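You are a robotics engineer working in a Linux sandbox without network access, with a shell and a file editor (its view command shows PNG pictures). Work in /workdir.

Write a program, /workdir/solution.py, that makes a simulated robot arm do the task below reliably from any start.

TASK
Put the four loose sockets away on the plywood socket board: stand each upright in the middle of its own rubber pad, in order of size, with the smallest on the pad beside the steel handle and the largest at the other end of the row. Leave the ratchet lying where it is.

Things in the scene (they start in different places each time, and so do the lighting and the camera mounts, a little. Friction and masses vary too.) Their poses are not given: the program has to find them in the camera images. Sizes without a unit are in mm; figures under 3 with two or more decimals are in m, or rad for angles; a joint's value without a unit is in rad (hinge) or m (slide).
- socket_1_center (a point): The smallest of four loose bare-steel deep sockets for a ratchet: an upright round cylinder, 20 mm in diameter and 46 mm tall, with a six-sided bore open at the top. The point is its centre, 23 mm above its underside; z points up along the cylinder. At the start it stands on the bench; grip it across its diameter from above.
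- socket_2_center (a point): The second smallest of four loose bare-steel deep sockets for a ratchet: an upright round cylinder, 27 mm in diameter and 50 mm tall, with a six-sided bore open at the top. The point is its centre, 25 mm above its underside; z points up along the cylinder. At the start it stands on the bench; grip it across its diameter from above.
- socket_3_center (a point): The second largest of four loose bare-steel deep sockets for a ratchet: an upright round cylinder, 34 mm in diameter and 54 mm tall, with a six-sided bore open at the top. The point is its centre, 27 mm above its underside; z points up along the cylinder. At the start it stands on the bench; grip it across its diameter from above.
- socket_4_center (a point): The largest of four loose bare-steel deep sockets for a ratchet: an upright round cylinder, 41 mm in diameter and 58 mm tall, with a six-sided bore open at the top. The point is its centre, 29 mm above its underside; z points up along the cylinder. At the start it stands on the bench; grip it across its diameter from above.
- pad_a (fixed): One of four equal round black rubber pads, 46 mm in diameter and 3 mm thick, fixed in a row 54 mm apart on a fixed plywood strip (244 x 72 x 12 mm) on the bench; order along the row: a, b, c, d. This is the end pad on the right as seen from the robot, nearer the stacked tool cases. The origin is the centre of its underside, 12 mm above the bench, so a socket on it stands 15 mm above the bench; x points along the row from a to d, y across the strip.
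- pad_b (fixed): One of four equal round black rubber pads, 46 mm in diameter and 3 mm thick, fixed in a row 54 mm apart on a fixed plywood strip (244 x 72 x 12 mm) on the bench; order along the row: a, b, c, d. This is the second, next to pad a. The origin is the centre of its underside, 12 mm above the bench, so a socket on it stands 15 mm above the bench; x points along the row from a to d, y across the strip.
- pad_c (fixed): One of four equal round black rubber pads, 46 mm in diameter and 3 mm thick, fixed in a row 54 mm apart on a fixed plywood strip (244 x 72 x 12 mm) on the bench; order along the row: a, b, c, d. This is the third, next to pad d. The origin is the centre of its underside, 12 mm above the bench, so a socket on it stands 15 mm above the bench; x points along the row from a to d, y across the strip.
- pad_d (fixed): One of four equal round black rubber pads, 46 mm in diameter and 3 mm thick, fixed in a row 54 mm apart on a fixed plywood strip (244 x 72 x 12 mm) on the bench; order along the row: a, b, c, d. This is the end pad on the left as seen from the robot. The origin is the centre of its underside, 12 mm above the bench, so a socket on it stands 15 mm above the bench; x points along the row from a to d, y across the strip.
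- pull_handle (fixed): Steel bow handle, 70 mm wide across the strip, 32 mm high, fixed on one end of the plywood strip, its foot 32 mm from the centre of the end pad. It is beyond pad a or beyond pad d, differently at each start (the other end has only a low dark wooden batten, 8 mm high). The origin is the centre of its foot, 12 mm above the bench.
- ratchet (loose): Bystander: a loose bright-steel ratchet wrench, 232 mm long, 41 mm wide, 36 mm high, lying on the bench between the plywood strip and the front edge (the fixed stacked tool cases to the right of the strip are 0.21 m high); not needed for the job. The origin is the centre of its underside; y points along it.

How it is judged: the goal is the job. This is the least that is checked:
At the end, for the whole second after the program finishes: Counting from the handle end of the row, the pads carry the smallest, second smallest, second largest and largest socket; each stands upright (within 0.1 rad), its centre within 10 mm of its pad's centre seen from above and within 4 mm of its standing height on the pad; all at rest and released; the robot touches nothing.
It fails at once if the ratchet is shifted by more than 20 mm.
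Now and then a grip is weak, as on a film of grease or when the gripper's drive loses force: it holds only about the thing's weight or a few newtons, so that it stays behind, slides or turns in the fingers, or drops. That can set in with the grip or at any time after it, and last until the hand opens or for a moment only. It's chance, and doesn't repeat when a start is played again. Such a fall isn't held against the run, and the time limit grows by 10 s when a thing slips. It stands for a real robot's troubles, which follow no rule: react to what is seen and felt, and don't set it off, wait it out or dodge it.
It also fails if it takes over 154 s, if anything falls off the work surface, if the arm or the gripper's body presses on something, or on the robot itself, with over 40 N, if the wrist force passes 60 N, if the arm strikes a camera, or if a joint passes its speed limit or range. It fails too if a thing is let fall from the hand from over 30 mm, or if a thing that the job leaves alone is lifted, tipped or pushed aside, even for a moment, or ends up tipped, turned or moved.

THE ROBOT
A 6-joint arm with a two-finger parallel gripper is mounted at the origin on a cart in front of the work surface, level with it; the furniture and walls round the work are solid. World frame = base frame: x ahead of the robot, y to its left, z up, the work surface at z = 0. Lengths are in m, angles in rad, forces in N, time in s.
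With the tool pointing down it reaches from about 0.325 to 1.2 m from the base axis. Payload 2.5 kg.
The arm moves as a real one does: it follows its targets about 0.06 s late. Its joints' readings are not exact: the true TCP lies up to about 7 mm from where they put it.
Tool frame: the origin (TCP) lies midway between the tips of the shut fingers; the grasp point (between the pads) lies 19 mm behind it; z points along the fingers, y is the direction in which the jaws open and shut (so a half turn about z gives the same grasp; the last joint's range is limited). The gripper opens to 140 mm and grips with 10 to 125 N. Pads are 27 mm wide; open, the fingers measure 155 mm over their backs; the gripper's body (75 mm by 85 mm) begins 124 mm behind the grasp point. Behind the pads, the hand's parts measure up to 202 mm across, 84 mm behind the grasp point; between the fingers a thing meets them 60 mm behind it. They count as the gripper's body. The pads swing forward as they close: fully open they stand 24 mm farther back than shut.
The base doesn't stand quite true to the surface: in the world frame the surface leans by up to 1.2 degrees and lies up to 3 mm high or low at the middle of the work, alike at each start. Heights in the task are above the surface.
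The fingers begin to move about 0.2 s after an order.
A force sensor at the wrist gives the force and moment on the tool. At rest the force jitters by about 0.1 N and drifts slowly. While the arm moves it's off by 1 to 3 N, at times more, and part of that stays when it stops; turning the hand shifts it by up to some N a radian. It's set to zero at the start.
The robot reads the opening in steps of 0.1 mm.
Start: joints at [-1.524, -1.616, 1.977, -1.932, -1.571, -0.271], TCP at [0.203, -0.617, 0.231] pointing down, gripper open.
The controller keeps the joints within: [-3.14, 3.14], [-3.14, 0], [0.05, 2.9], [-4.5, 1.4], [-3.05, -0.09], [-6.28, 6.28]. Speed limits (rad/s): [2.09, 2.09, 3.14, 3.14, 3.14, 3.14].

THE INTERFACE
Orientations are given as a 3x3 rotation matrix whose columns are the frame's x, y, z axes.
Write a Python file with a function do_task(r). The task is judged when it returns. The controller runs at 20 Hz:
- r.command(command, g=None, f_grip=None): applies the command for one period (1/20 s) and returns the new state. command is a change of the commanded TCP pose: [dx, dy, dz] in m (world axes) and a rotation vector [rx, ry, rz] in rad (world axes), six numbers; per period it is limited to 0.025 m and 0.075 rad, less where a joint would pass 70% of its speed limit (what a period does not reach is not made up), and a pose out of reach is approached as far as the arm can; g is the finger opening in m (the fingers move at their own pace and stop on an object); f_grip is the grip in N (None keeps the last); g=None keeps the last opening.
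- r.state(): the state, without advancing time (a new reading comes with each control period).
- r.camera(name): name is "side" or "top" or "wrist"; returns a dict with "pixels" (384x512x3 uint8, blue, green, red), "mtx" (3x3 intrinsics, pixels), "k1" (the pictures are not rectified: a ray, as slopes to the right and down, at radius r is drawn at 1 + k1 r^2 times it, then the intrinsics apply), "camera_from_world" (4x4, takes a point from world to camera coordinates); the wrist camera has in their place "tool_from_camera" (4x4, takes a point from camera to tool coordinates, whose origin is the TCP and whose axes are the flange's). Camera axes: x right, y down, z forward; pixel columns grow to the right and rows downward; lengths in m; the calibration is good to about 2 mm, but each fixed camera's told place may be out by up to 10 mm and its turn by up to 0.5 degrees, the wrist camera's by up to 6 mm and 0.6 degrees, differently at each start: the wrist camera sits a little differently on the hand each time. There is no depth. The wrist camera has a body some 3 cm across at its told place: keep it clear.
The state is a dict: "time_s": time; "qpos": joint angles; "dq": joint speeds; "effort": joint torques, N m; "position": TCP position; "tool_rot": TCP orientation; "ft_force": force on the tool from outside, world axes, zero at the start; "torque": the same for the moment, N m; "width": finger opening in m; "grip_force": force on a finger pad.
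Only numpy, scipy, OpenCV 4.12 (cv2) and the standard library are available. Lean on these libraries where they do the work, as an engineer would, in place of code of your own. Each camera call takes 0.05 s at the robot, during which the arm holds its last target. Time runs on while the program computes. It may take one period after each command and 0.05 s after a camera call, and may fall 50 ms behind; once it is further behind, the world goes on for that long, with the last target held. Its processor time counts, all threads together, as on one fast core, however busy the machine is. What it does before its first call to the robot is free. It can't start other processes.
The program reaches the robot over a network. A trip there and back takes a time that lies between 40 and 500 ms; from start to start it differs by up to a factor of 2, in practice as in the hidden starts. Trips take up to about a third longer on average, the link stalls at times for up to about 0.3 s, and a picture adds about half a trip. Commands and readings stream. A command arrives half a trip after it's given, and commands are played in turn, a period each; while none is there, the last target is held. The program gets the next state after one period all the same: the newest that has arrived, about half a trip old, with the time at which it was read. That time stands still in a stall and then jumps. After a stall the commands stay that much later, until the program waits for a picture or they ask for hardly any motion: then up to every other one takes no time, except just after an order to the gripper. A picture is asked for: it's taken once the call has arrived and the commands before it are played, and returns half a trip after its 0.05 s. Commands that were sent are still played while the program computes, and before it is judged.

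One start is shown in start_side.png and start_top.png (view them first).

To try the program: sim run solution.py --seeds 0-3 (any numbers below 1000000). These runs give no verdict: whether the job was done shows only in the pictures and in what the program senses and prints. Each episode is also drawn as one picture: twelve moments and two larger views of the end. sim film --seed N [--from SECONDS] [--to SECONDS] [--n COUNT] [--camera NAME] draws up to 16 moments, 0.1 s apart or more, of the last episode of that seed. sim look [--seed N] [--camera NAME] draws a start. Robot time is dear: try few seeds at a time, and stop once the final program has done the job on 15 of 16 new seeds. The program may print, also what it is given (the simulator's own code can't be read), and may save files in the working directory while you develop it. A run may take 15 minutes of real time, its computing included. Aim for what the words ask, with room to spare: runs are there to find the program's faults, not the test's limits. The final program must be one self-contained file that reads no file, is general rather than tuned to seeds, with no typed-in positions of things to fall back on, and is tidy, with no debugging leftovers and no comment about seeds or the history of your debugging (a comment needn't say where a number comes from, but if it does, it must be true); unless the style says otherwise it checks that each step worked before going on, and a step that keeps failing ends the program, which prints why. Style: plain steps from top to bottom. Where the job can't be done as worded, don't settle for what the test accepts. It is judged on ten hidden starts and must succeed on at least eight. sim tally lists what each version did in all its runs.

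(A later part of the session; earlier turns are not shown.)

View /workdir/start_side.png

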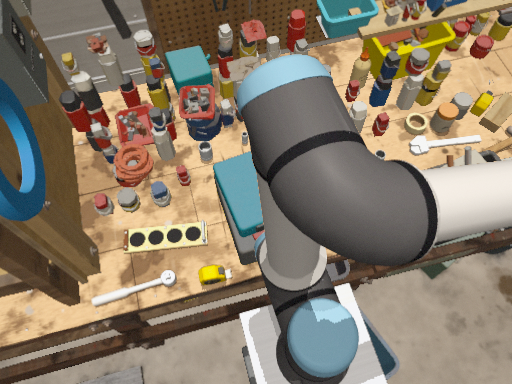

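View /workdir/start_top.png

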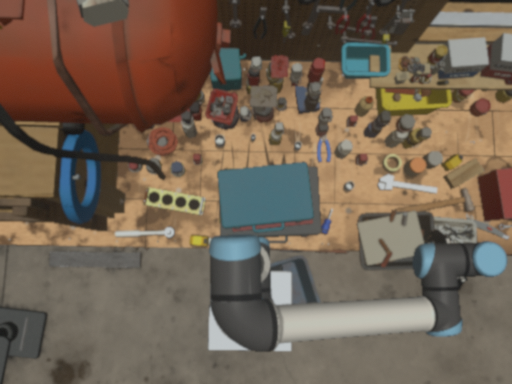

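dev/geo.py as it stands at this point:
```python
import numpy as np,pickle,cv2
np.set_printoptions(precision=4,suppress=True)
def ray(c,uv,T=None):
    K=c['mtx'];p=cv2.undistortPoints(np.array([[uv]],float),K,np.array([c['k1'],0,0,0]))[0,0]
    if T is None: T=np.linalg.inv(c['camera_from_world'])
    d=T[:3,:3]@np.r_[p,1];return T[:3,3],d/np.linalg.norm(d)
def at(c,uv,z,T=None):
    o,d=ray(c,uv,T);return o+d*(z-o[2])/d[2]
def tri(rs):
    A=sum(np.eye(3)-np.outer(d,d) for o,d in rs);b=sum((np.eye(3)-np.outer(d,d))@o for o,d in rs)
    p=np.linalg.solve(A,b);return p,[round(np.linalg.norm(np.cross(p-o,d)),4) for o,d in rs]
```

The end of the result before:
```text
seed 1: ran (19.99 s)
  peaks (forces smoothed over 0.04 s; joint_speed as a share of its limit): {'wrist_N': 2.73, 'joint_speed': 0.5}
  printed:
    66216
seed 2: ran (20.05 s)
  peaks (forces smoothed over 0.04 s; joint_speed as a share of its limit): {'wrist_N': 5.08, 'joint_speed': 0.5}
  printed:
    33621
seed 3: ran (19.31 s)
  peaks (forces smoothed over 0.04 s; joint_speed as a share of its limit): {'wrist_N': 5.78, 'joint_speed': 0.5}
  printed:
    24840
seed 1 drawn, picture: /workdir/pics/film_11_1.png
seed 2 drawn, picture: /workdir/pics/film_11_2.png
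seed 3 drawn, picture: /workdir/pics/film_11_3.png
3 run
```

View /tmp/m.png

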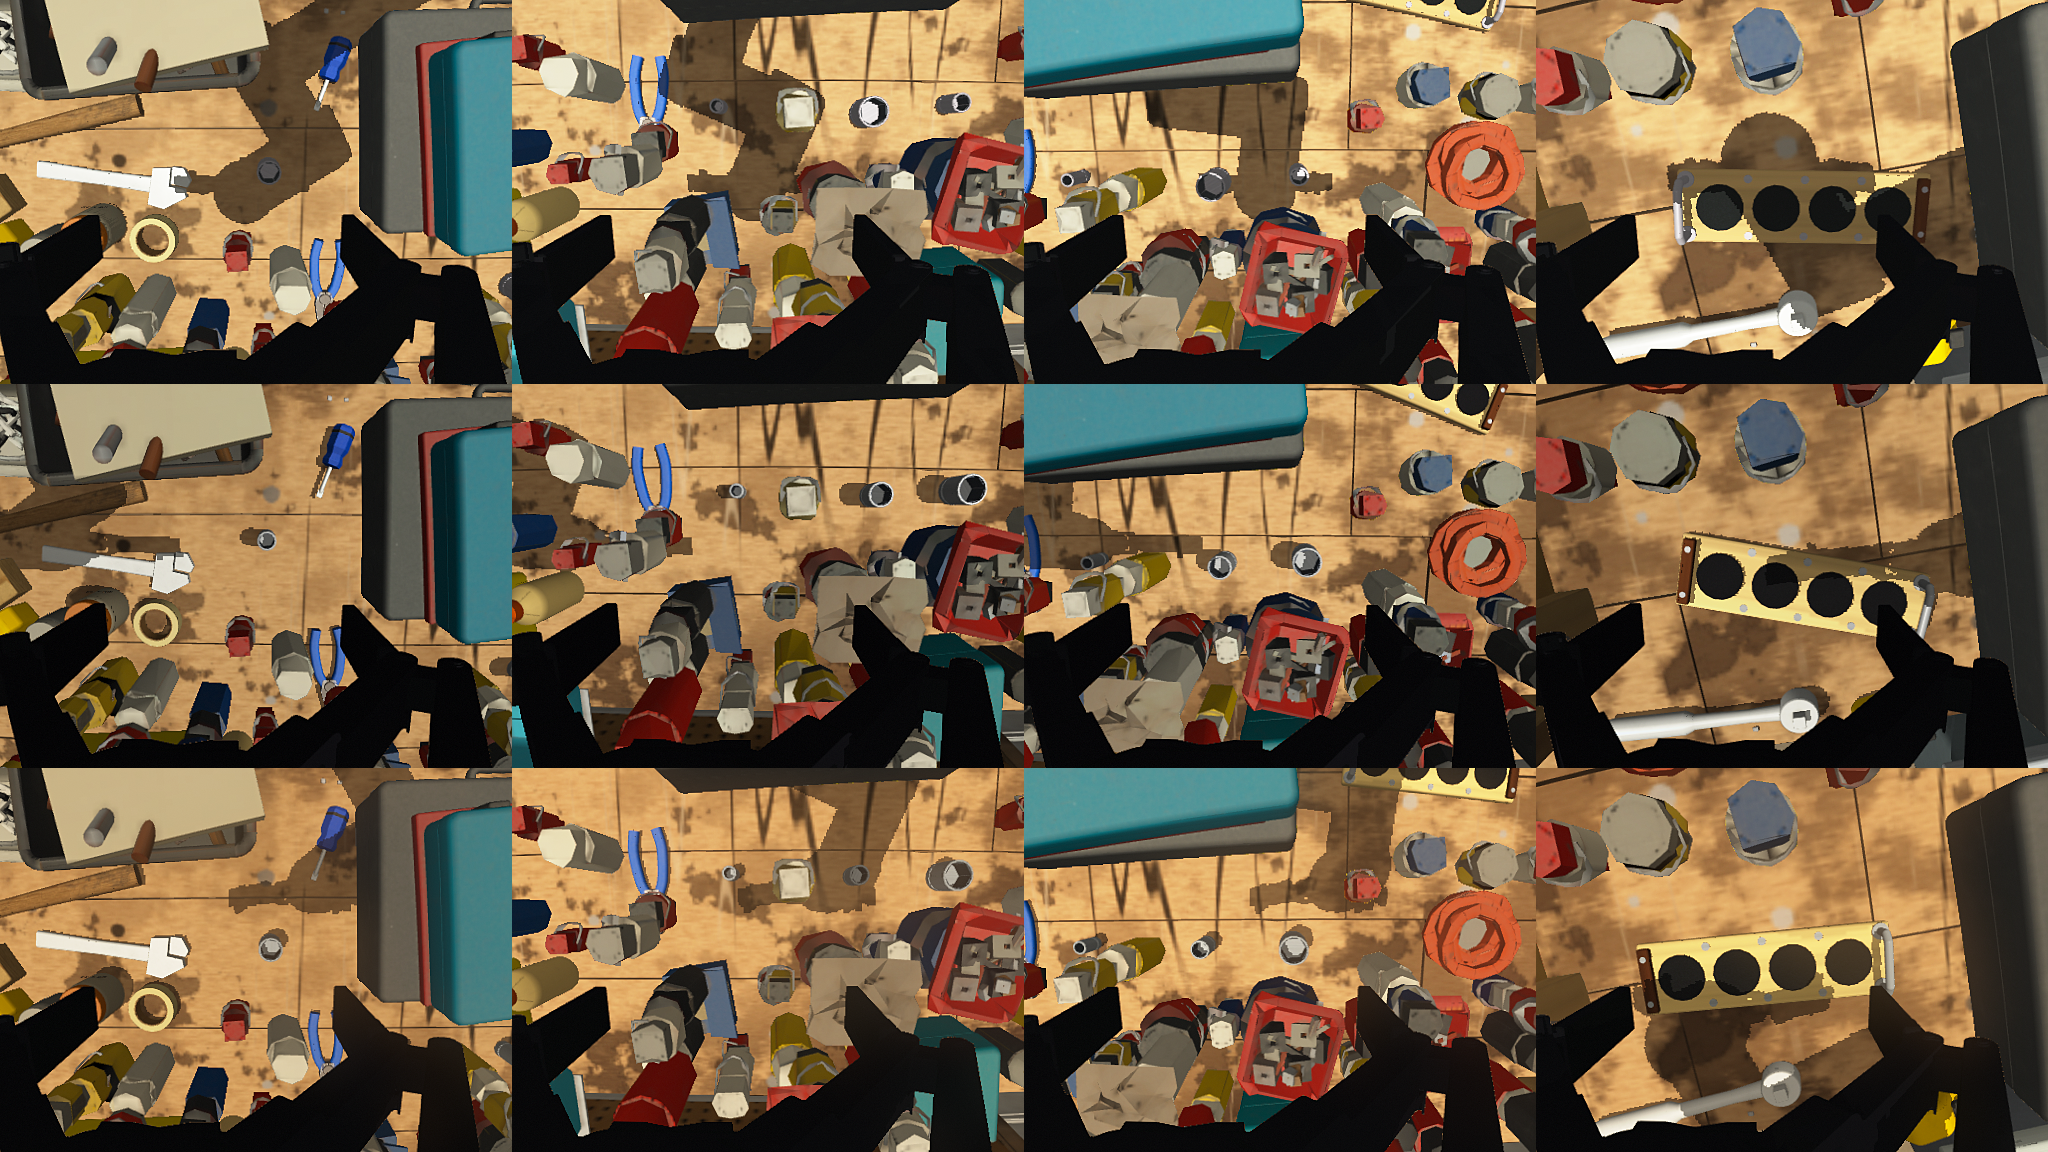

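```bash
cd /workdir; cat > dev/carve.py <<'E'
import sys,glob,time;sys.path.insert(0,'dev')
from geo import *
def chroma(im):
    l=np.log(im.astype(np.float32)+4);return l[...,2]-l[...,0], l[...,1]-.5*(l[...,2]+l[...,0])
rows=[];hm=[]
for f in sorted(glob.glob('dev/sv_*')):
    tp,log,tr=pickle.load(open(f,'rb'))
    masks=[];Ts=[];vis=[]
    for c,s in log:
        M=np.eye(4);M[:3,:3]=s['tool_rot'];M[:3,3]=s['position'];Ts.append(np.linalg.inv(M@c['tool_from_camera']))
        im=cv2.GaussianBlur(c['pixels'],(3,3),.6);a,b=chroma(im)
        w=(a>.4)&(a<1.1)&(abs(b)<.15)&(im[...,2]>60);a0,b0=np.median(a[w]),np.median(b[w])
        m=(a>.68*a0)&(a<1.5*a0)&(abs(b-b0)<.09)&(im[...,2]>45)
        masks.append(cv2.morphologyEx(m.astype(np.uint8),cv2.MORPH_OPEN,np.ones((3,3))))
        vis.append(np.where(masks[-1][...,None]>0,np.uint8([0,255,0]),c['pixels']))
    print(a0,b0)
    rows.append(np.hstack([vis[i] for i in (0,4,7,13)]))
    t=time.time()
    xs,ys,zs=np.arange(.3,.85,.005),np.arange(-.55,.55,.005),np.arange(.01,.32,.01)
    P=np.stack(np.meshgrid(xs,ys,zs,indexing='ij'),-1).reshape(-1,3).astype(np.float32);free=np.zeros(len(P),int)
    for (c,s),T,m in zip(log,Ts,masks):
        q=P@T[:3,:3].T+T[:3,3];n=q[:,:2]/np.maximum(q[:,2:],1e-3);r2=(n**2).sum(1,keepdims=True);uv=np.round(n*(1+c['k1']*r2)*c['mtx'][0,0]+c['mtx'][:2,2]).astype(int)
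        ok=(r2[:,0]<1.2)&(uv[:,0]>=0)&(uv[:,0]<512)&(uv[:,1]>=0)&(uv[:,1]<384)
        free[ok]+=cv2.erode(m,np.ones((3,3)))[uv[ok,1],uv[ok,0]]
    occ=(free==0).reshape(len(xs),len(ys),len(zs))
    print(time.time()-t)
    H=np.cumprod(occ,2).sum(2)*.01
    H2=(occ*zs).max(2)
    hm.append(np.hstack([cv2.resize(cv2.applyColorMap((h[::-1,::-1]/.31*255).astype(np.uint8),cv2.COLORMAP_JET),None,fx=4,fy=4,interpolation=0) for h in (H,occ[:,:,11]*.3)]))
cv2.imwrite('/tmp/m.png',np.vstack(rows));cv2.imwrite('/tmp/h.png',np.vstack(hm))
E
python3 dev/carve.py
```

View /tmp/m.png

View /tmp/h.png

```text
0.6805682 0.09097195
1.405447006225586
0.7545161 0.082987785
1.3239784240722656
0.81708384 0.09412813
1.3508851528167725
```

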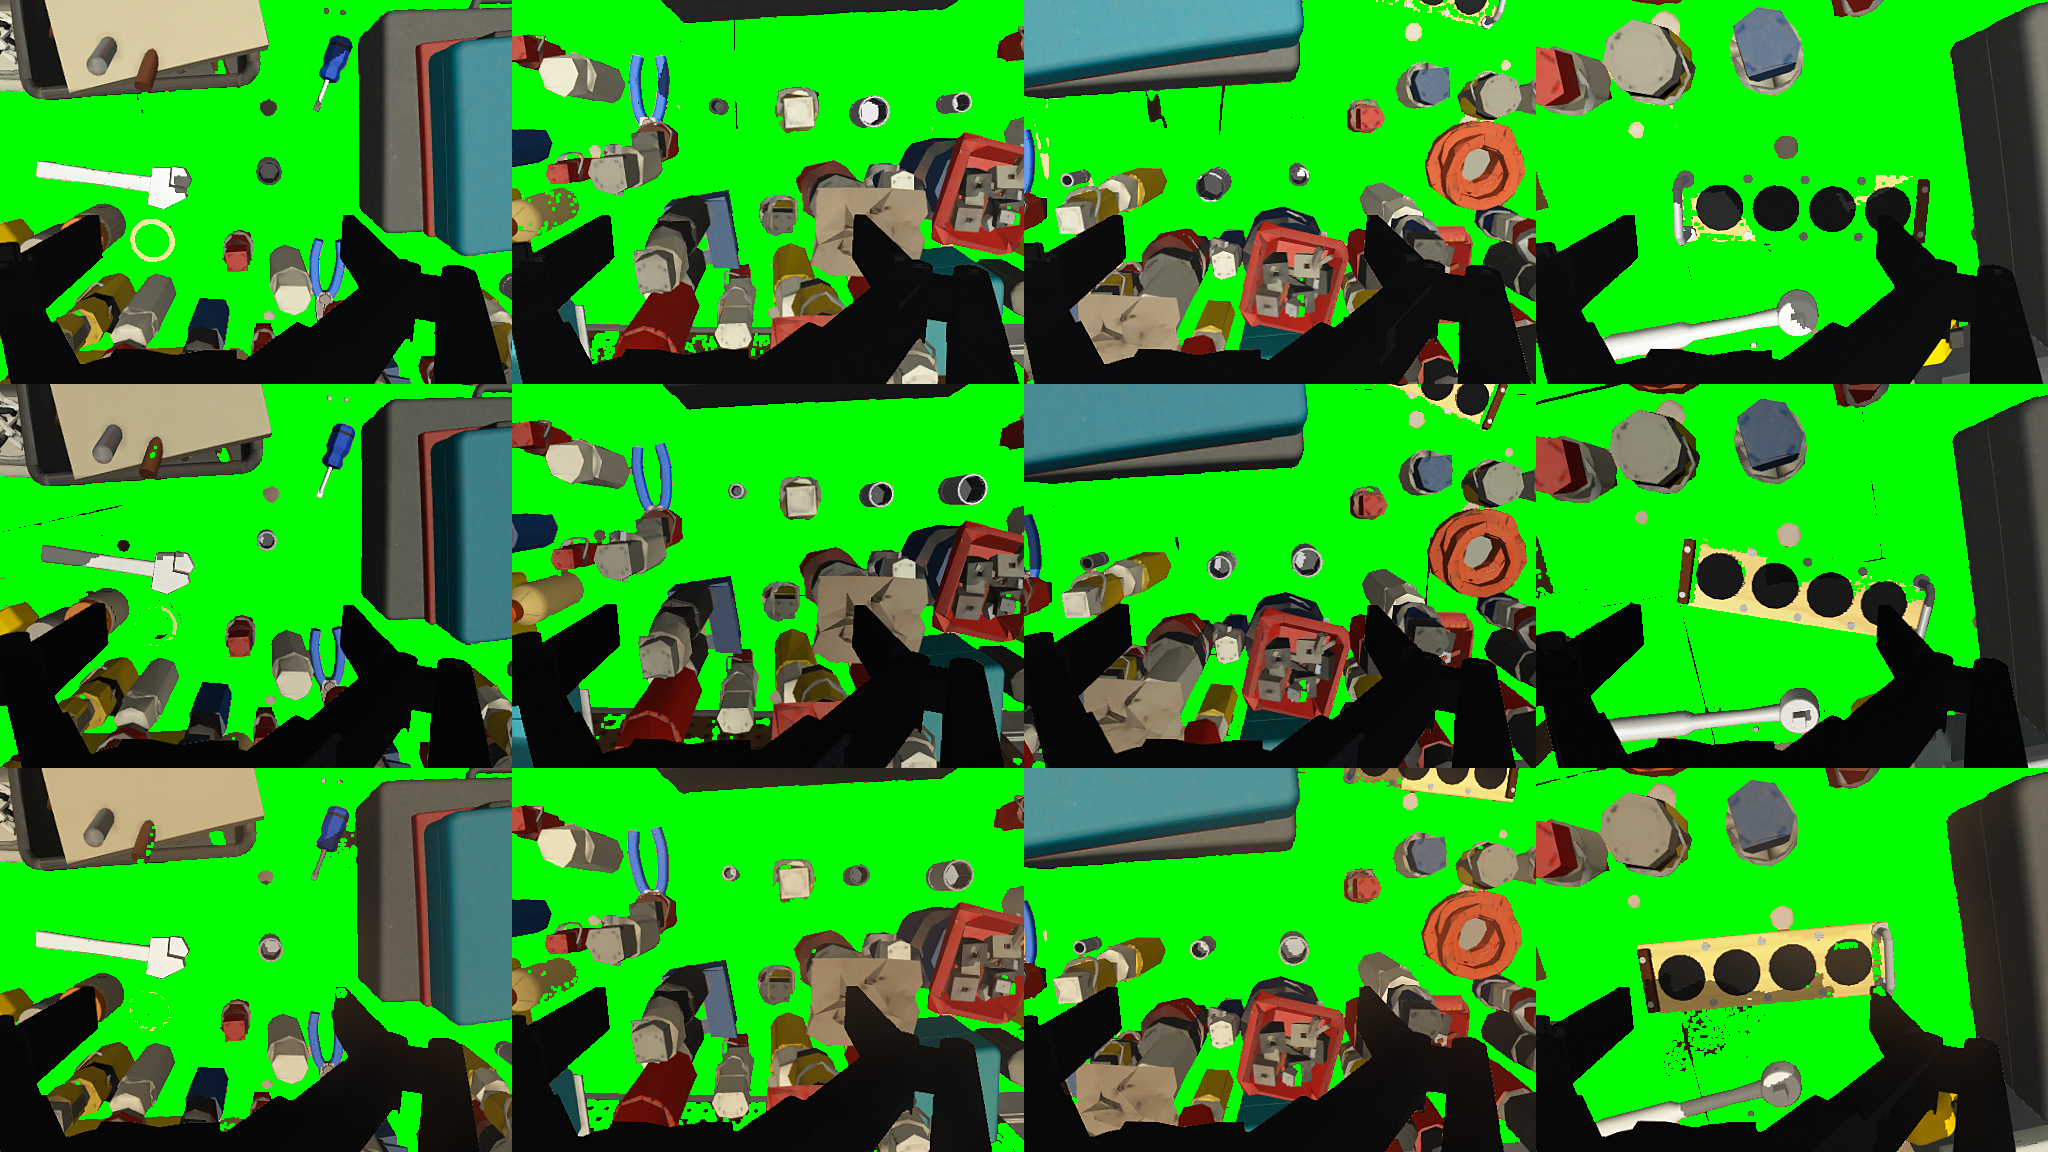

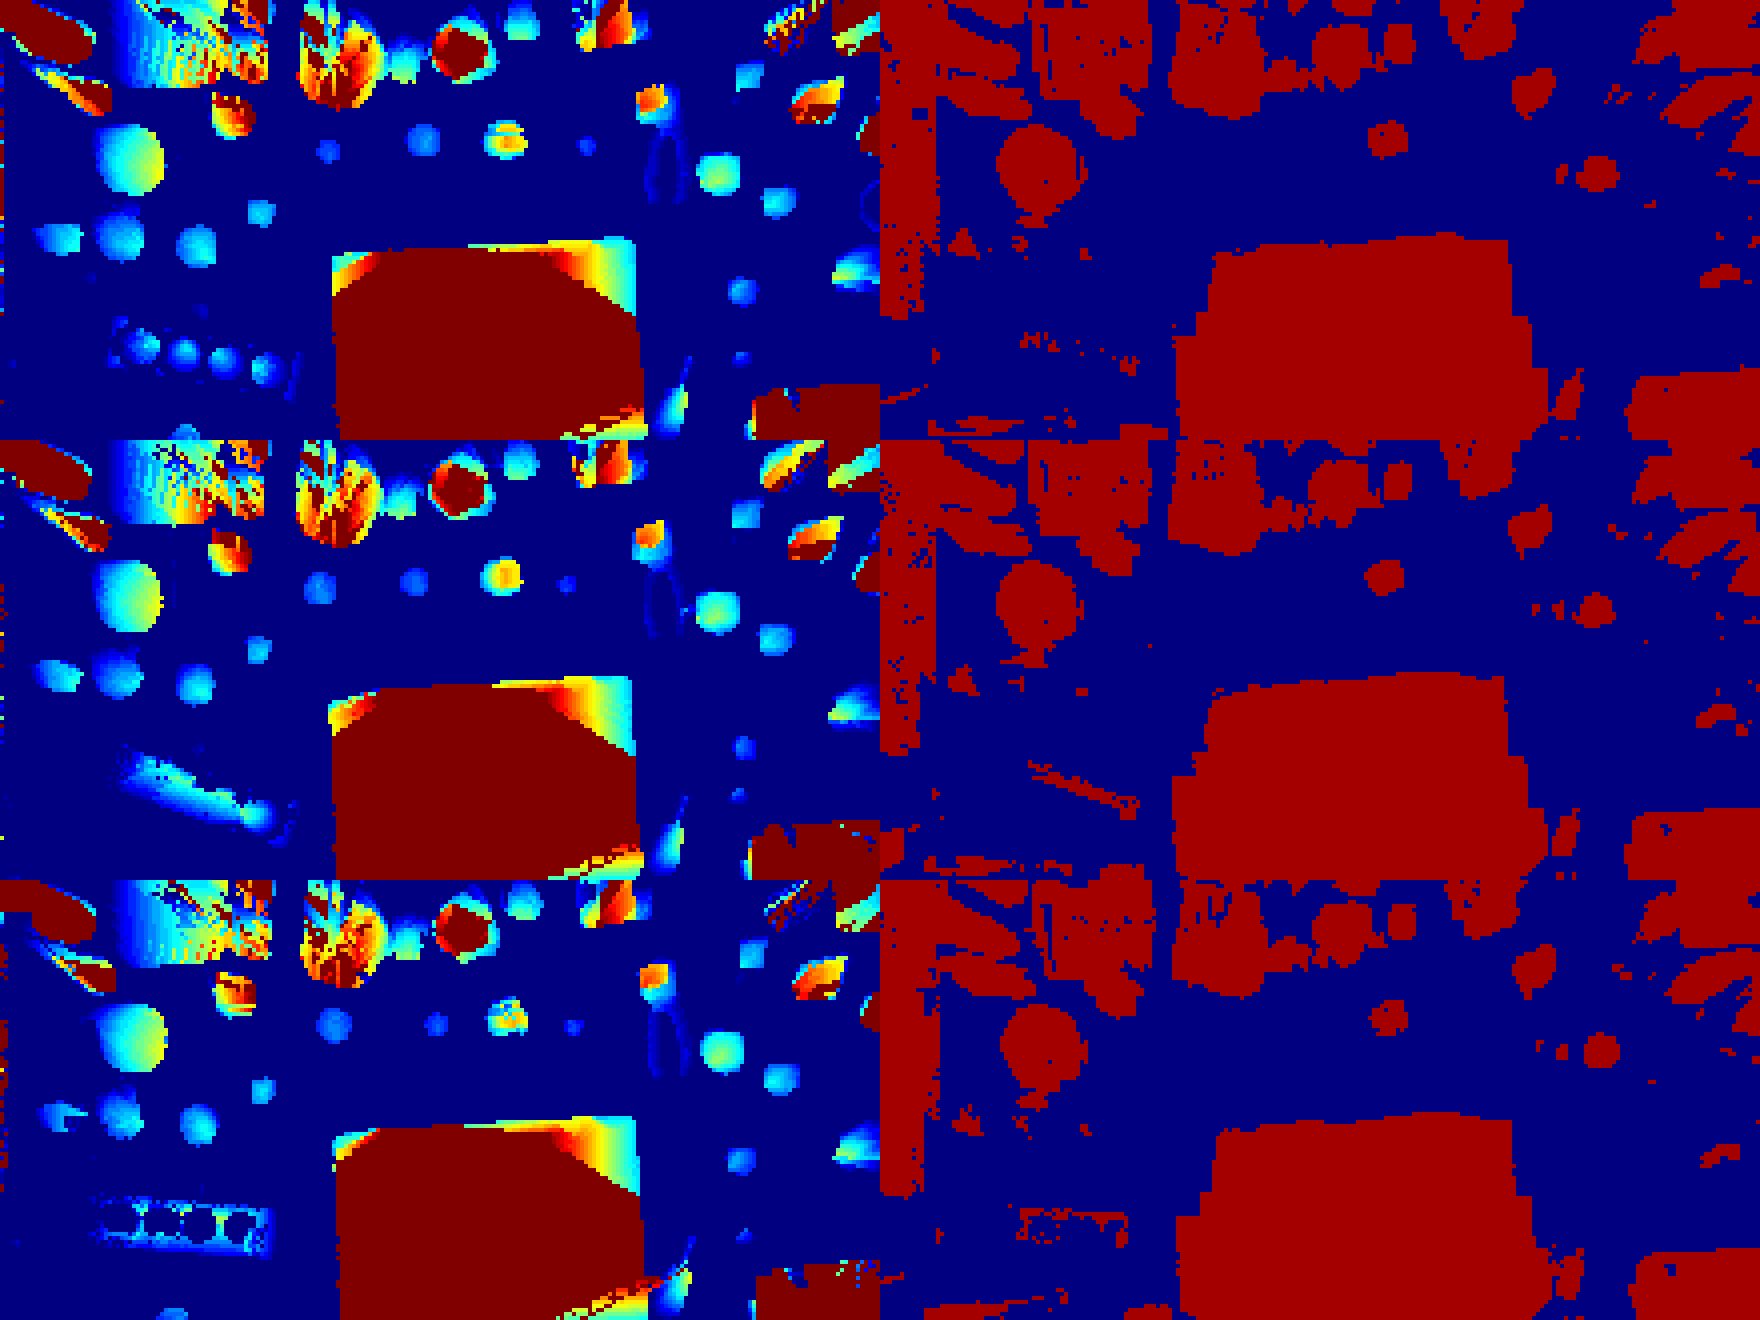

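```bash
cd /workdir; cat > dev/head.py <<'E'
"""Stand four sockets on the pads of the socket board, smallest beside the handle."""
from collections import namedtuple

import cv2
import numpy as np
from scipy import ndimage
from scipy.optimize import least_squares
from scipy.spatial.transform import Rotation

cv2.setNumThreads(1)

# The things, from the task (m).
SOCKETS = [(0.020, 0.046), (0.027, 0.050), (0.034, 0.054), (0.041, 0.058)]  # diameter, height
PAD_DIAMETER, PAD_THICKNESS, PAD_TOP = 0.046, 0.003, 0.015
PAD_OFFSETS = 0.054 * np.array([-1.5, -0.5, 0.5, 1.5])
HANDLE_OFFSET = PAD_OFFSETS[-1] + 0.032
CASES_HEIGHT = 0.21

# The part of the bench that is searched, and the grid of its obstacle map.
AREA_X, AREA_Y = (0.28, 0.82), (-0.52, 0.52)
CELL, LAYER, MAP_TOP = 0.005, 0.01, 0.26

UP = np.array([0.0, 0.0, 1.0])
ANGLES = np.linspace(0, 2 * np.pi, 32, endpoint=False)
CIRCLE = np.c_[np.cos(ANGLES), np.sin(ANGLES)]


class Failure(Exception):
    """A step did not work."""


def pose(rotation, position):
    matrix = np.eye(4)
    matrix[:3, :3], matrix[:3, 3] = rotation, position
    return matrix


def heading(angle):
    return np.array([np.cos(angle), np.sin(angle), 0.0])


def downward(yaw):
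    """Tool orientation with the fingers down and the tool's x axis at the given yaw."""
    return np.c_[heading(yaw), heading(yaw - np.pi / 2), -UP]


# ---------------------------------------------------------------- pictures

class View:
    """A picture with its camera's pose: carrier (the tool, or the world) times mount."""

    def __init__(self, shot, carrier, mount):
        self.pixels, self.mtx, self.k1 = shot["pixels"], shot["mtx"], shot["k1"]
        self.carrier, self.mount = carrier, mount
        self.wood, self.steel = colour_masks(self.pixels)

    @property
    def camera(self):
        return self.carrier @ self.mount

    def project(self, points):
        camera = self.camera.astype(points.dtype)
        local = (points - camera[:3, 3]) @ camera[:3, :3]
        slopes = local[..., :2] / np.maximum(local[..., 2:], 1e-3)
        radius2 = np.minimum(slopes[..., :1] ** 2 + slopes[..., 1:] ** 2, 2.0)
        return slopes * (1 + self.k1 * radius2) * float(self.mtx[0, 0]) + self.mtx[:2, 2].astype(points.dtype)

    def on_plane(self, pixel, height):
        slopes = cv2.undistortPoints(np.array([[pixel]], float), self.mtx, np.array([self.k1, 0, 0, 0]))
        ray, origin = self.camera[:3, :3] @ np.append(slopes, 1), self.camera[:3, 3]
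        return origin + ray * (height - origin[2]) / ray[2]

    def sample(self, image, points, interpolation=cv2.INTER_LINEAR):
        """The image's values at a 2-D array of world points; zero outside the picture."""
        return cv2.remap(image, self.project(points.astype(np.float32)), None, interpolation)


def colour_masks(pixels):
    """Masks of bare bench wood and of colourless things, whether lit or in shadow."""
    smooth = cv2.GaussianBlur(pixels, (3, 3), 0.6)
    blue, green, red = cv2.split(np.log(smooth.astype(np.float32) + 4))
    warmth, tint = red - blue, green - (red + blue) / 2
    woodlike = (warmth > 0.4) & (warmth < 1.1) & (abs(tint) < 0.15) & (smooth[..., 2] > 60)
    wood_warmth, wood_tint = (np.median(c[woodlike]) for c in (warmth, tint))
    wood = ((abs(warmth / wood_warmth - 1.1) < 0.4) & (abs(tint - wood_tint) < 0.09)
            & (smooth[..., 2] > 55))
    steel = (abs(warmth) < 0.6 * wood_warmth) & (abs(tint) < 0.12)
    wood = cv2.erode(wood.astype(np.uint8), np.ones((3, 3)))
    steel = ndimage.binary_fill_holes(steel).astype(np.uint8)
    return wood, cv2.morphologyEx(steel, cv2.MORPH_OPEN, np.ones((3, 3)))


def extent(pixels):
    """How far a set of pixels reaches in each direction round the circle."""
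    return (pixels @ CIRCLE.T).max(axis=0)


def outline_at(mask, pixel):
    """Extent of the blob under a pixel; None if there is none or the picture's edge cuts it."""
    for contour in cv2.findContours(mask, cv2.RETR_EXTERNAL, cv2.CHAIN_APPROX_SIMPLE)[0]:
        points = contour[:, 0]
        if cv2.pointPolygonTest(contour, tuple(map(float, pixel)), False) > 0:
            whole = points.min() > 0 and np.all(points.max(axis=0) < np.array(mask.shape[::-1]) - 1)
            return extent(points) + 0.25 if whole else None
    return None


def cylinder(centre, axis, diameter, length):
    """Points round both rims of a cylinder."""
    across = np.cross(axis, [0.6, 0.0, 0.8] if abs(axis[1]) > 0.5 else [0.0, 1.0, 0.0])
    across /= np.linalg.norm(across)
    rim = centre + diameter / 2 * CIRCLE @ np.array([across, np.cross(axis, across)])
    return np.vstack([rim - axis * length / 2, rim + axis * length / 2])


# ---------------------------------------------------------------- the board

def find_board(view):
    """Rough middle and angle of the row of pads: four dark discs on a light strip."""
    step = 0.003
    xs, ys = np.arange(*AREA_X, step) - 0.1, np.arange(*AREA_Y, step) * 1.0
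    xs = np.arange(AREA_X[0] - 0.12, AREA_X[1], step)
    ys = np.arange(AREA_Y[0] - 0.12, AREA_Y[1] + 0.12, step)
    grid = np.stack(np.meshgrid(xs, ys, [PAD_TOP], indexing="ij"), -1)[:, :, 0]
    plan = view.sample(view.pixels[..., 2].astype(np.float32), grid)
    half = 38
    patch = np.stack(np.mgrid[-half:half + 1, -half:half + 1], -1) * step
    best = (-1.0, None, None)
    for angle in np.radians(np.arange(0, 180, 5)):
        along, across = patch @ heading(angle)[:2], patch @ heading(angle + np.pi / 2)[:2]
        strip = (abs(along) < 0.108) & (abs(across) < 0.034)
        pads = np.hypot(abs(along[..., None] - PAD_OFFSETS).min(-1), across) < PAD_DIAMETER / 2
        template = np.where(strip, np.where(pads, 0, 1) - (~pads[strip]).mean(), 0).astype(np.float32)
        _, score, _, (j, i) = cv2.minMaxLoc(cv2.matchTemplate(plan, template, cv2.TM_CCORR))
        contrast = np.corrcoef(plan[i:i + 2 * half + 1, j:j + 2 * half + 1][strip], template[strip])[0, 1]
        if contrast > best[0]:
            best = (contrast, grid[i + half, j + half], angle)
    if best[0] < 0.5:
        raise Failure("the socket board is not in the top camera's picture")
    return best[1:]


def pad_outlines(view, middle, angle):
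    """Extents of the pads that are seen whole, by their place in the row."""
    red = cv2.GaussianBlur(view.pixels[..., 2], (3, 3), 0.6)
    found = {}
    for index, offset in enumerate(PAD_OFFSETS):
        centre = middle + offset * heading(angle)
        disc = view.project(cylinder(centre, UP, PAD_DIAMETER, PAD_THICKNESS))
        pixel = view.project(centre)
        rubber = np.median(cv2.getRectSubPix(red, (11, 11), tuple(map(float, pixel))))
        dark = cv2.morphologyEx((red < rubber + 28).astype(np.uint8), cv2.MORPH_OPEN, np.ones((7, 7)))
        outline = outline_at(dark, pixel)
        if outline is not None:
            excess = outline - extent(disc)
            width_error = excess + np.roll(excess, len(CIRCLE) // 2)
            if abs(width_error).max() < 0.12 * np.ptp(disc[:, 0]):
                found[index] = outline
    return found


def calibrate(views, middle, angle):
    """Fit the wrist camera's true mount and the board's pose to pictures of the pads."""
    seen = [(view, index, outline) for view in views
            for index, outline in pad_outlines(view, middle, angle).items()]
    if any(sum(v is view for v, _, _ in seen) < 2 for view in views):
        raise Failure("the wrist camera does not see the pads")
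    told = views[0].mount
    spread = np.array([0.004, 0.004, 0.002, 0.006, 0.006, 0.006, 0.01])

    def unpack(p):
        mount = pose(Rotation.from_rotvec(p[3:6]).as_matrix() @ told[:3, :3], told[:3, 3] + p[:3])
        return mount, middle + p[7:10] + np.outer(PAD_OFFSETS, heading(angle + p[10]) + p[6] * UP)

    def errors(p):
        mount, pads = unpack(p)
        rows = [p[:7] / spread * 0.5]
        for view, index, outline in seen:
            view.mount = mount
            disc = cylinder(pads[index] - UP * PAD_THICKNESS / 2, UP, PAD_DIAMETER, PAD_THICKNESS)
            rows.append((outline - extent(view.project(disc))) @ CIRCLE * 2 / len(CIRCLE))
        return np.concatenate(rows)

    fit = least_squares(errors, np.zeros(11), x_scale=0.005, loss="soft_l1")
    print("DBG calib", len(seen), fit.x.round(4), np.sqrt(np.mean(fit.fun ** 2)).round(2))
    if np.sqrt(np.mean(fit.fun ** 2)) > 2:
        raise Failure("the pictures of the pads do not agree")
    return unpack(fit.x)


def from_handle(views, pads):
    """The pads in order from the handle: its end shows steel, the other end dark wood."""
    middle, along = pads.mean(axis=0), (pads[3] - pads[0]) / np.linalg.norm(pads[3] - pads[0])
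    across = np.outer(np.linspace(-0.02, 0.02, 21), np.cross(UP, along))
    steel = []
    for side in (-1, 1):
        bar = middle + side * HANDLE_OFFSET * along + across + 0.025 * UP
        region = bar + np.linspace(-0.006, 0.006, 7)[:, None, None] * along
        steel.append(np.median([view.sample(view.steel.astype(np.float32), region).mean() for view in views]))
    print("DBG handle", steel)
    if max(steel) < 2 * min(steel) + 0.1:
        raise Failure("cannot tell which end of the board has the handle")
    return pads if steel[0] > steel[1] else pads[::-1]


# ---------------------------------------------------------------- clutter and sockets

def carve(views):
    """Voxel centres, and which are taken: those through which no view sees bare bench."""
    axes = np.arange(*AREA_X, CELL), np.arange(*AREA_Y, CELL), np.arange(LAYER, MAP_TOP, LAYER)
    voxels = np.stack(np.meshgrid(*axes, indexing="ij"), -1).astype(np.float32)
    flat = voxels.reshape(-1, 3)
    left = np.arange(len(flat))
    for view in views:
        column, row = view.project(flat[left]).T
        left = left[ndimage.map_coordinates(view.wood, [row, column], order=0) == 0]
    taken = np.zeros(len(flat), bool)
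    taken[left] = True
    taken = taken.reshape(voxels.shape[:3])
    # Whatever is real rests on the layer below, give or take an overhang.
    for layer in range(1, taken.shape[2]):
        taken[..., layer] &= ndimage.binary_dilation(taken[..., layer - 1], np.ones((3, 3)))
    return voxels, taken


Socket = namedtuple("Socket", "size centre axis misfit")


def fit_socket(views, size, centre, free_height=True):
    """Fit an upright socket of one size to the steel blobs seen at a place."""
    seen = [(view, outline_at(view.steel, view.project(centre))) for view in views]
    seen = [(view, outline) for view, outline in seen if outline is not None]
    if not seen:
        return None

    def errors(p):
        rims = cylinder(centre + p, UP, *SOCKETS[size])
        return np.array([outline - extent(view.project(rims)) for view, outline in seen])

    seen = [pair for pair, e in zip(seen, errors(np.zeros(3))) if np.ptp(e) < 30]
    if not seen:
        return None
    fit = least_squares(lambda p: np.append(errors(p), p[2] * 500), np.zeros(3), x_scale=0.002, loss="cauchy", max_nfev=15)
    return Socket(size, centre + fit.x, UP, np.sort(np.sqrt((errors(fit.x) ** 2).mean(axis=1))))
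E
cat > dev/t1.py <<'E'
import sys,glob,time,pickle;sys.path.insert(0,'dev')
from head import *
np.set_printoptions(precision=4,suppress=True,linewidth=160)
hm=[];st=[]
for f in sorted(glob.glob('dev/sv_*')):
    tp,log,tr=pickle.load(open(f,'rb'))
    t=time.time();top=View(tp['top'],np.eye(4),np.linalg.inv(tp['top']['camera_from_world']));print(time.time()-t)
    mid,ang=find_board(top);print(mid,np.degrees(ang),time.time()-t)
    V=[View(c,pose(s['tool_rot'],s['position']),c['tool_from_camera']) for c,s in log]
    t=time.time();mount,pads=calibrate(V[10:],mid,ang);print(pads.mean(0),time.time()-t)
    for v in V: v.mount=mount
    from_handle(V[10:],pads)
    t=time.time();vox,tk=carve(V);print('carve',time.time()-t)
    hm.append(np.hstack([cv2.resize(cv2.applyColorMap((h[::-1,::-1]/.26*255).astype(np.uint8),cv2.COLORMAP_JET),None,fx=4,fy=4,interpolation=0) for h in ((tk*vox[...,2]).max(2),tk[:,:,1]*.2)]))
    st.append(np.hstack([np.where(V[i].steel[...,None]>0,np.uint8([255,0,255]),V[i].pixels) for i in (0,4,7,12)]))
    lab,n=ndimage.label(tk[:,:,1]);t=time.time()
    for k in range(1,n+1):
        pts=vox[:,:,1][lab==k]
        if 4<=len(pts)<=80:
            fs=[fit_socket(V,s,np.r_[pts.mean(0)[:2],SOCKETS[s][1]/2]) for s in range(4)];fs=[f for f in fs if f]
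            if fs:
                b=min(fs,key=lambda f:np.median(f.misfit));print(len(pts),b.size,b.centre-[0,0,SOCKETS[b.size][1]/2],b.misfit.round(1),[np.median(f.misfit).round(1) for f in fs])
    print(time.time()-t)
cv2.imwrite('/tmp/h.png',np.vstack(hm));cv2.imwrite('/tmp/m.png',np.vstack(st))
E
python3 dev/t1.py | sed 's/np.float64//g'
```

View /tmp/m.png

View /tmp/h.png

```text
0.023775100708007812
[0.4   0.278 0.015] 80.0 0.11510610580444336
DBG calib 15 [ 0.001  -0.0009  0.     -0.0034  0.001   0.0005  0.0027 -0.0016  0.0124 -0.0015 -0.0188] 0.13
[0.3984 0.2904 0.0135] 0.20915913581848145
DBG handle [np.float32(0.019870058), np.float32(0.67074233)]
carve 0.468975305557251
62 2 [ 0.3839  0.2155 -0.0013] [1.8 2.3 5.3] [(9.3), (5.6), (2.3), (6.3)]
64 3 [ 0.3932  0.2638 -0.0355] [1.3 1.5 2.5 3.3] [(12.9), (6.4), (3.4), (2.0)]
6 0 [ 0.387   0.3485 -0.0367] [ 5.3  7.8 12.9] [(7.8), (12.3), (15.1), (16.3)]
63 3 [ 0.4037  0.3169 -0.032 ] [0.9 1.  1.4 2.7] [(13.7), (6.9), (3.5), (1.2)]
76 3 [ 0.4143  0.3696 -0.0349] [0.8 1.2 3.9 4.4] [(11.3), (5.8), (3.6), (2.5)]
17 0 [ 0.3948 -0.3815 -0.0128] [0.6 3.9] [(2.2), (6.1), (9.9), (13.7)]
8 0 [ 0.4582  0.2977 -0.0386] [0.7 1.1 1.8 2.3 2.4 4.8 8.2] [(2.3), (8.4), (8.7), (12.8)]
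51 2 [ 0.4817 -0.3806 -0.0051] [0.2 0.3 0.4] [(7.4), (2.9), (0.3), (3.2)]
4 0 [ 0.4994  0.438  -0.0563] [ 6.2  8.4 11.6 13. ] [(10.0), (13.0), (13.3), (15.5)]
69 0 [ 0.5858 -0.4398 -0.0002] [12.] [(12.0), (16.2)]
29 1 [0.6567 0.1378 0.0016] [0.4 0.4 0.4 0.5 0.5 0.6 0.6 0.8] [(2.9), (0.5), (3.4), (7.1)]
63 3 [0.6705 0.0187 0.0011] [0.2 0.3 0.5 0.6 0.6 0.7 0.9] [(10.1), (6.5), (2.5), (0.6)]
21 0 [ 0.6632 -0.1861 -0.0027] [0.4 0.4 0.4 0.4 0.4] [(0.4), (2.9), (7.1), (10.9)]
56 1 [ 0.7475 -0.4101 -0.0003] [16.5] [(16.5), (20.4)]
50 2 [ 0.8399 -0.0789 -0.0535] [1.9] [(4.7), (2.2), (1.9), (5.7)]
1.7494847774505615
0.015690088272094727
[0.418 0.299 0.015] 70.0 0.10314798355102539
DBG calib 15 [ 0.0057 -0.001   0.      0.0042 -0.002  -0.0001  0.006  -0.0134 -0.0057 -0.0044  0.0043] 0.2
[0.4046 0.2933 0.0106] 0.27020883560180664
DBG handle [np.float32(0.68208903), np.float32(0.049595423)]
carve 0.47673821449279785
49 0 [ 0.4011  0.5152 -0.0002] [4.6] [(4.6), (8.2), (12.3), (16.3)]
14 0 [ 0.3943 -0.38   -0.0488] [0.7 2.8] [(1.7), (5.8), (9.9), (13.7)]
32 1 [ 0.4576 -0.3871 -0.0081] [0.2 0.5 0.6] [(3.0), (0.5), (3.9), (7.7)]
4 0 [ 0.4586  0.2978 -0.0422] [0.9 1.1 1.6 2.2 2.5 5.4 8.3] [(2.2), (7.2), (7.0), (11.6)]
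62 3 [ 0.6561  0.1443 -0.0014] [0.4 0.6 0.6 0.6 0.7 1.  1.1 1.3] [(10.3), (6.7), (3.0), (0.7)]
20 0 [ 0.661  -0.1643 -0.0058] [ 0.3  0.4  0.4  0.7  1.  12.8] [(0.6), (3.1), (6.1), (10.4)]
45 2 [ 0.6647  0.0256 -0.0019] [0.3 0.4 0.5 0.7 0.7 0.9 0.9 1.2] [(6.4), (2.9), (0.7), (3.4)]
51 1 [ 0.7471 -0.363  -0.0003] [17.6] [(17.6), (20.5), (26.0)]
50 2 [ 0.8129 -0.1005  0.0003] [3.7] [(9.6), (6.2), (3.7), (3.8)]
0.9912121295928955
0.010093450546264648
[0.409 0.338 0.015] 85.0 0.06644463539123535
DBG calib 16 [ 0.0041  0.0032  0.     -0.0021 -0.0004 -0.      0.0023  0.0041 -0.0153 -0.0023  0.0084] 0.17
[0.4131 0.3227 0.0127] 0.3027982711791992
DBG handle [np.float32(0.6285276), np.float32(0.027011586)]
carve 0.4680349826812744
12 0 [ 0.3928 -0.3819 -0.0151] [1.6 5. ] [(3.3), (6.7), (10.0), (14.3)]
5 0 [ 0.4584  0.2979 -0.0071] [2.4 2.6 3.9 4.8 5.  6.5 9.1] [(4.8), (8.8), (8.2), (11.9)]
47 2 [ 0.4925 -0.3754 -0.0076] [0.3 0.5 0.8] [(6.7), (2.6), (0.5), (4.0)]
48 0 [ 0.5814  0.228  -0.0007] [10.6] [(10.6), (16.2)]
70 0 [ 0.5876 -0.441  -0.0003] [12.7] [(12.7), (16.7)]
61 3 [ 0.6615  0.1338 -0.0002] [0.4 0.5 0.6 0.6 0.6 0.8 0.8 1. ] [(10.3), (6.6), (2.5), (0.6)]
19 0 [ 0.6599 -0.166  -0.0042] [ 0.2  0.3  0.4  0.4  0.4 12.7] [(0.4), (3.1), (6.8), (10.0)]
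29 1 [ 0.662   0.0058 -0.0004] [0.4 0.4 0.5 0.5 0.7 0.7 0.8 1. ] [(2.6), (0.6), (3.9), (7.1)]
57 0 [ 0.7489 -0.3679 -0.0002] [14.] [(14.0), (18.9), (22.8), (24.3)]
51 3 [ 0.8184 -0.1038 -0.0003] [3.2] [(9.6), (5.6), (3.4), (3.2)]
1.0341525077819824
```

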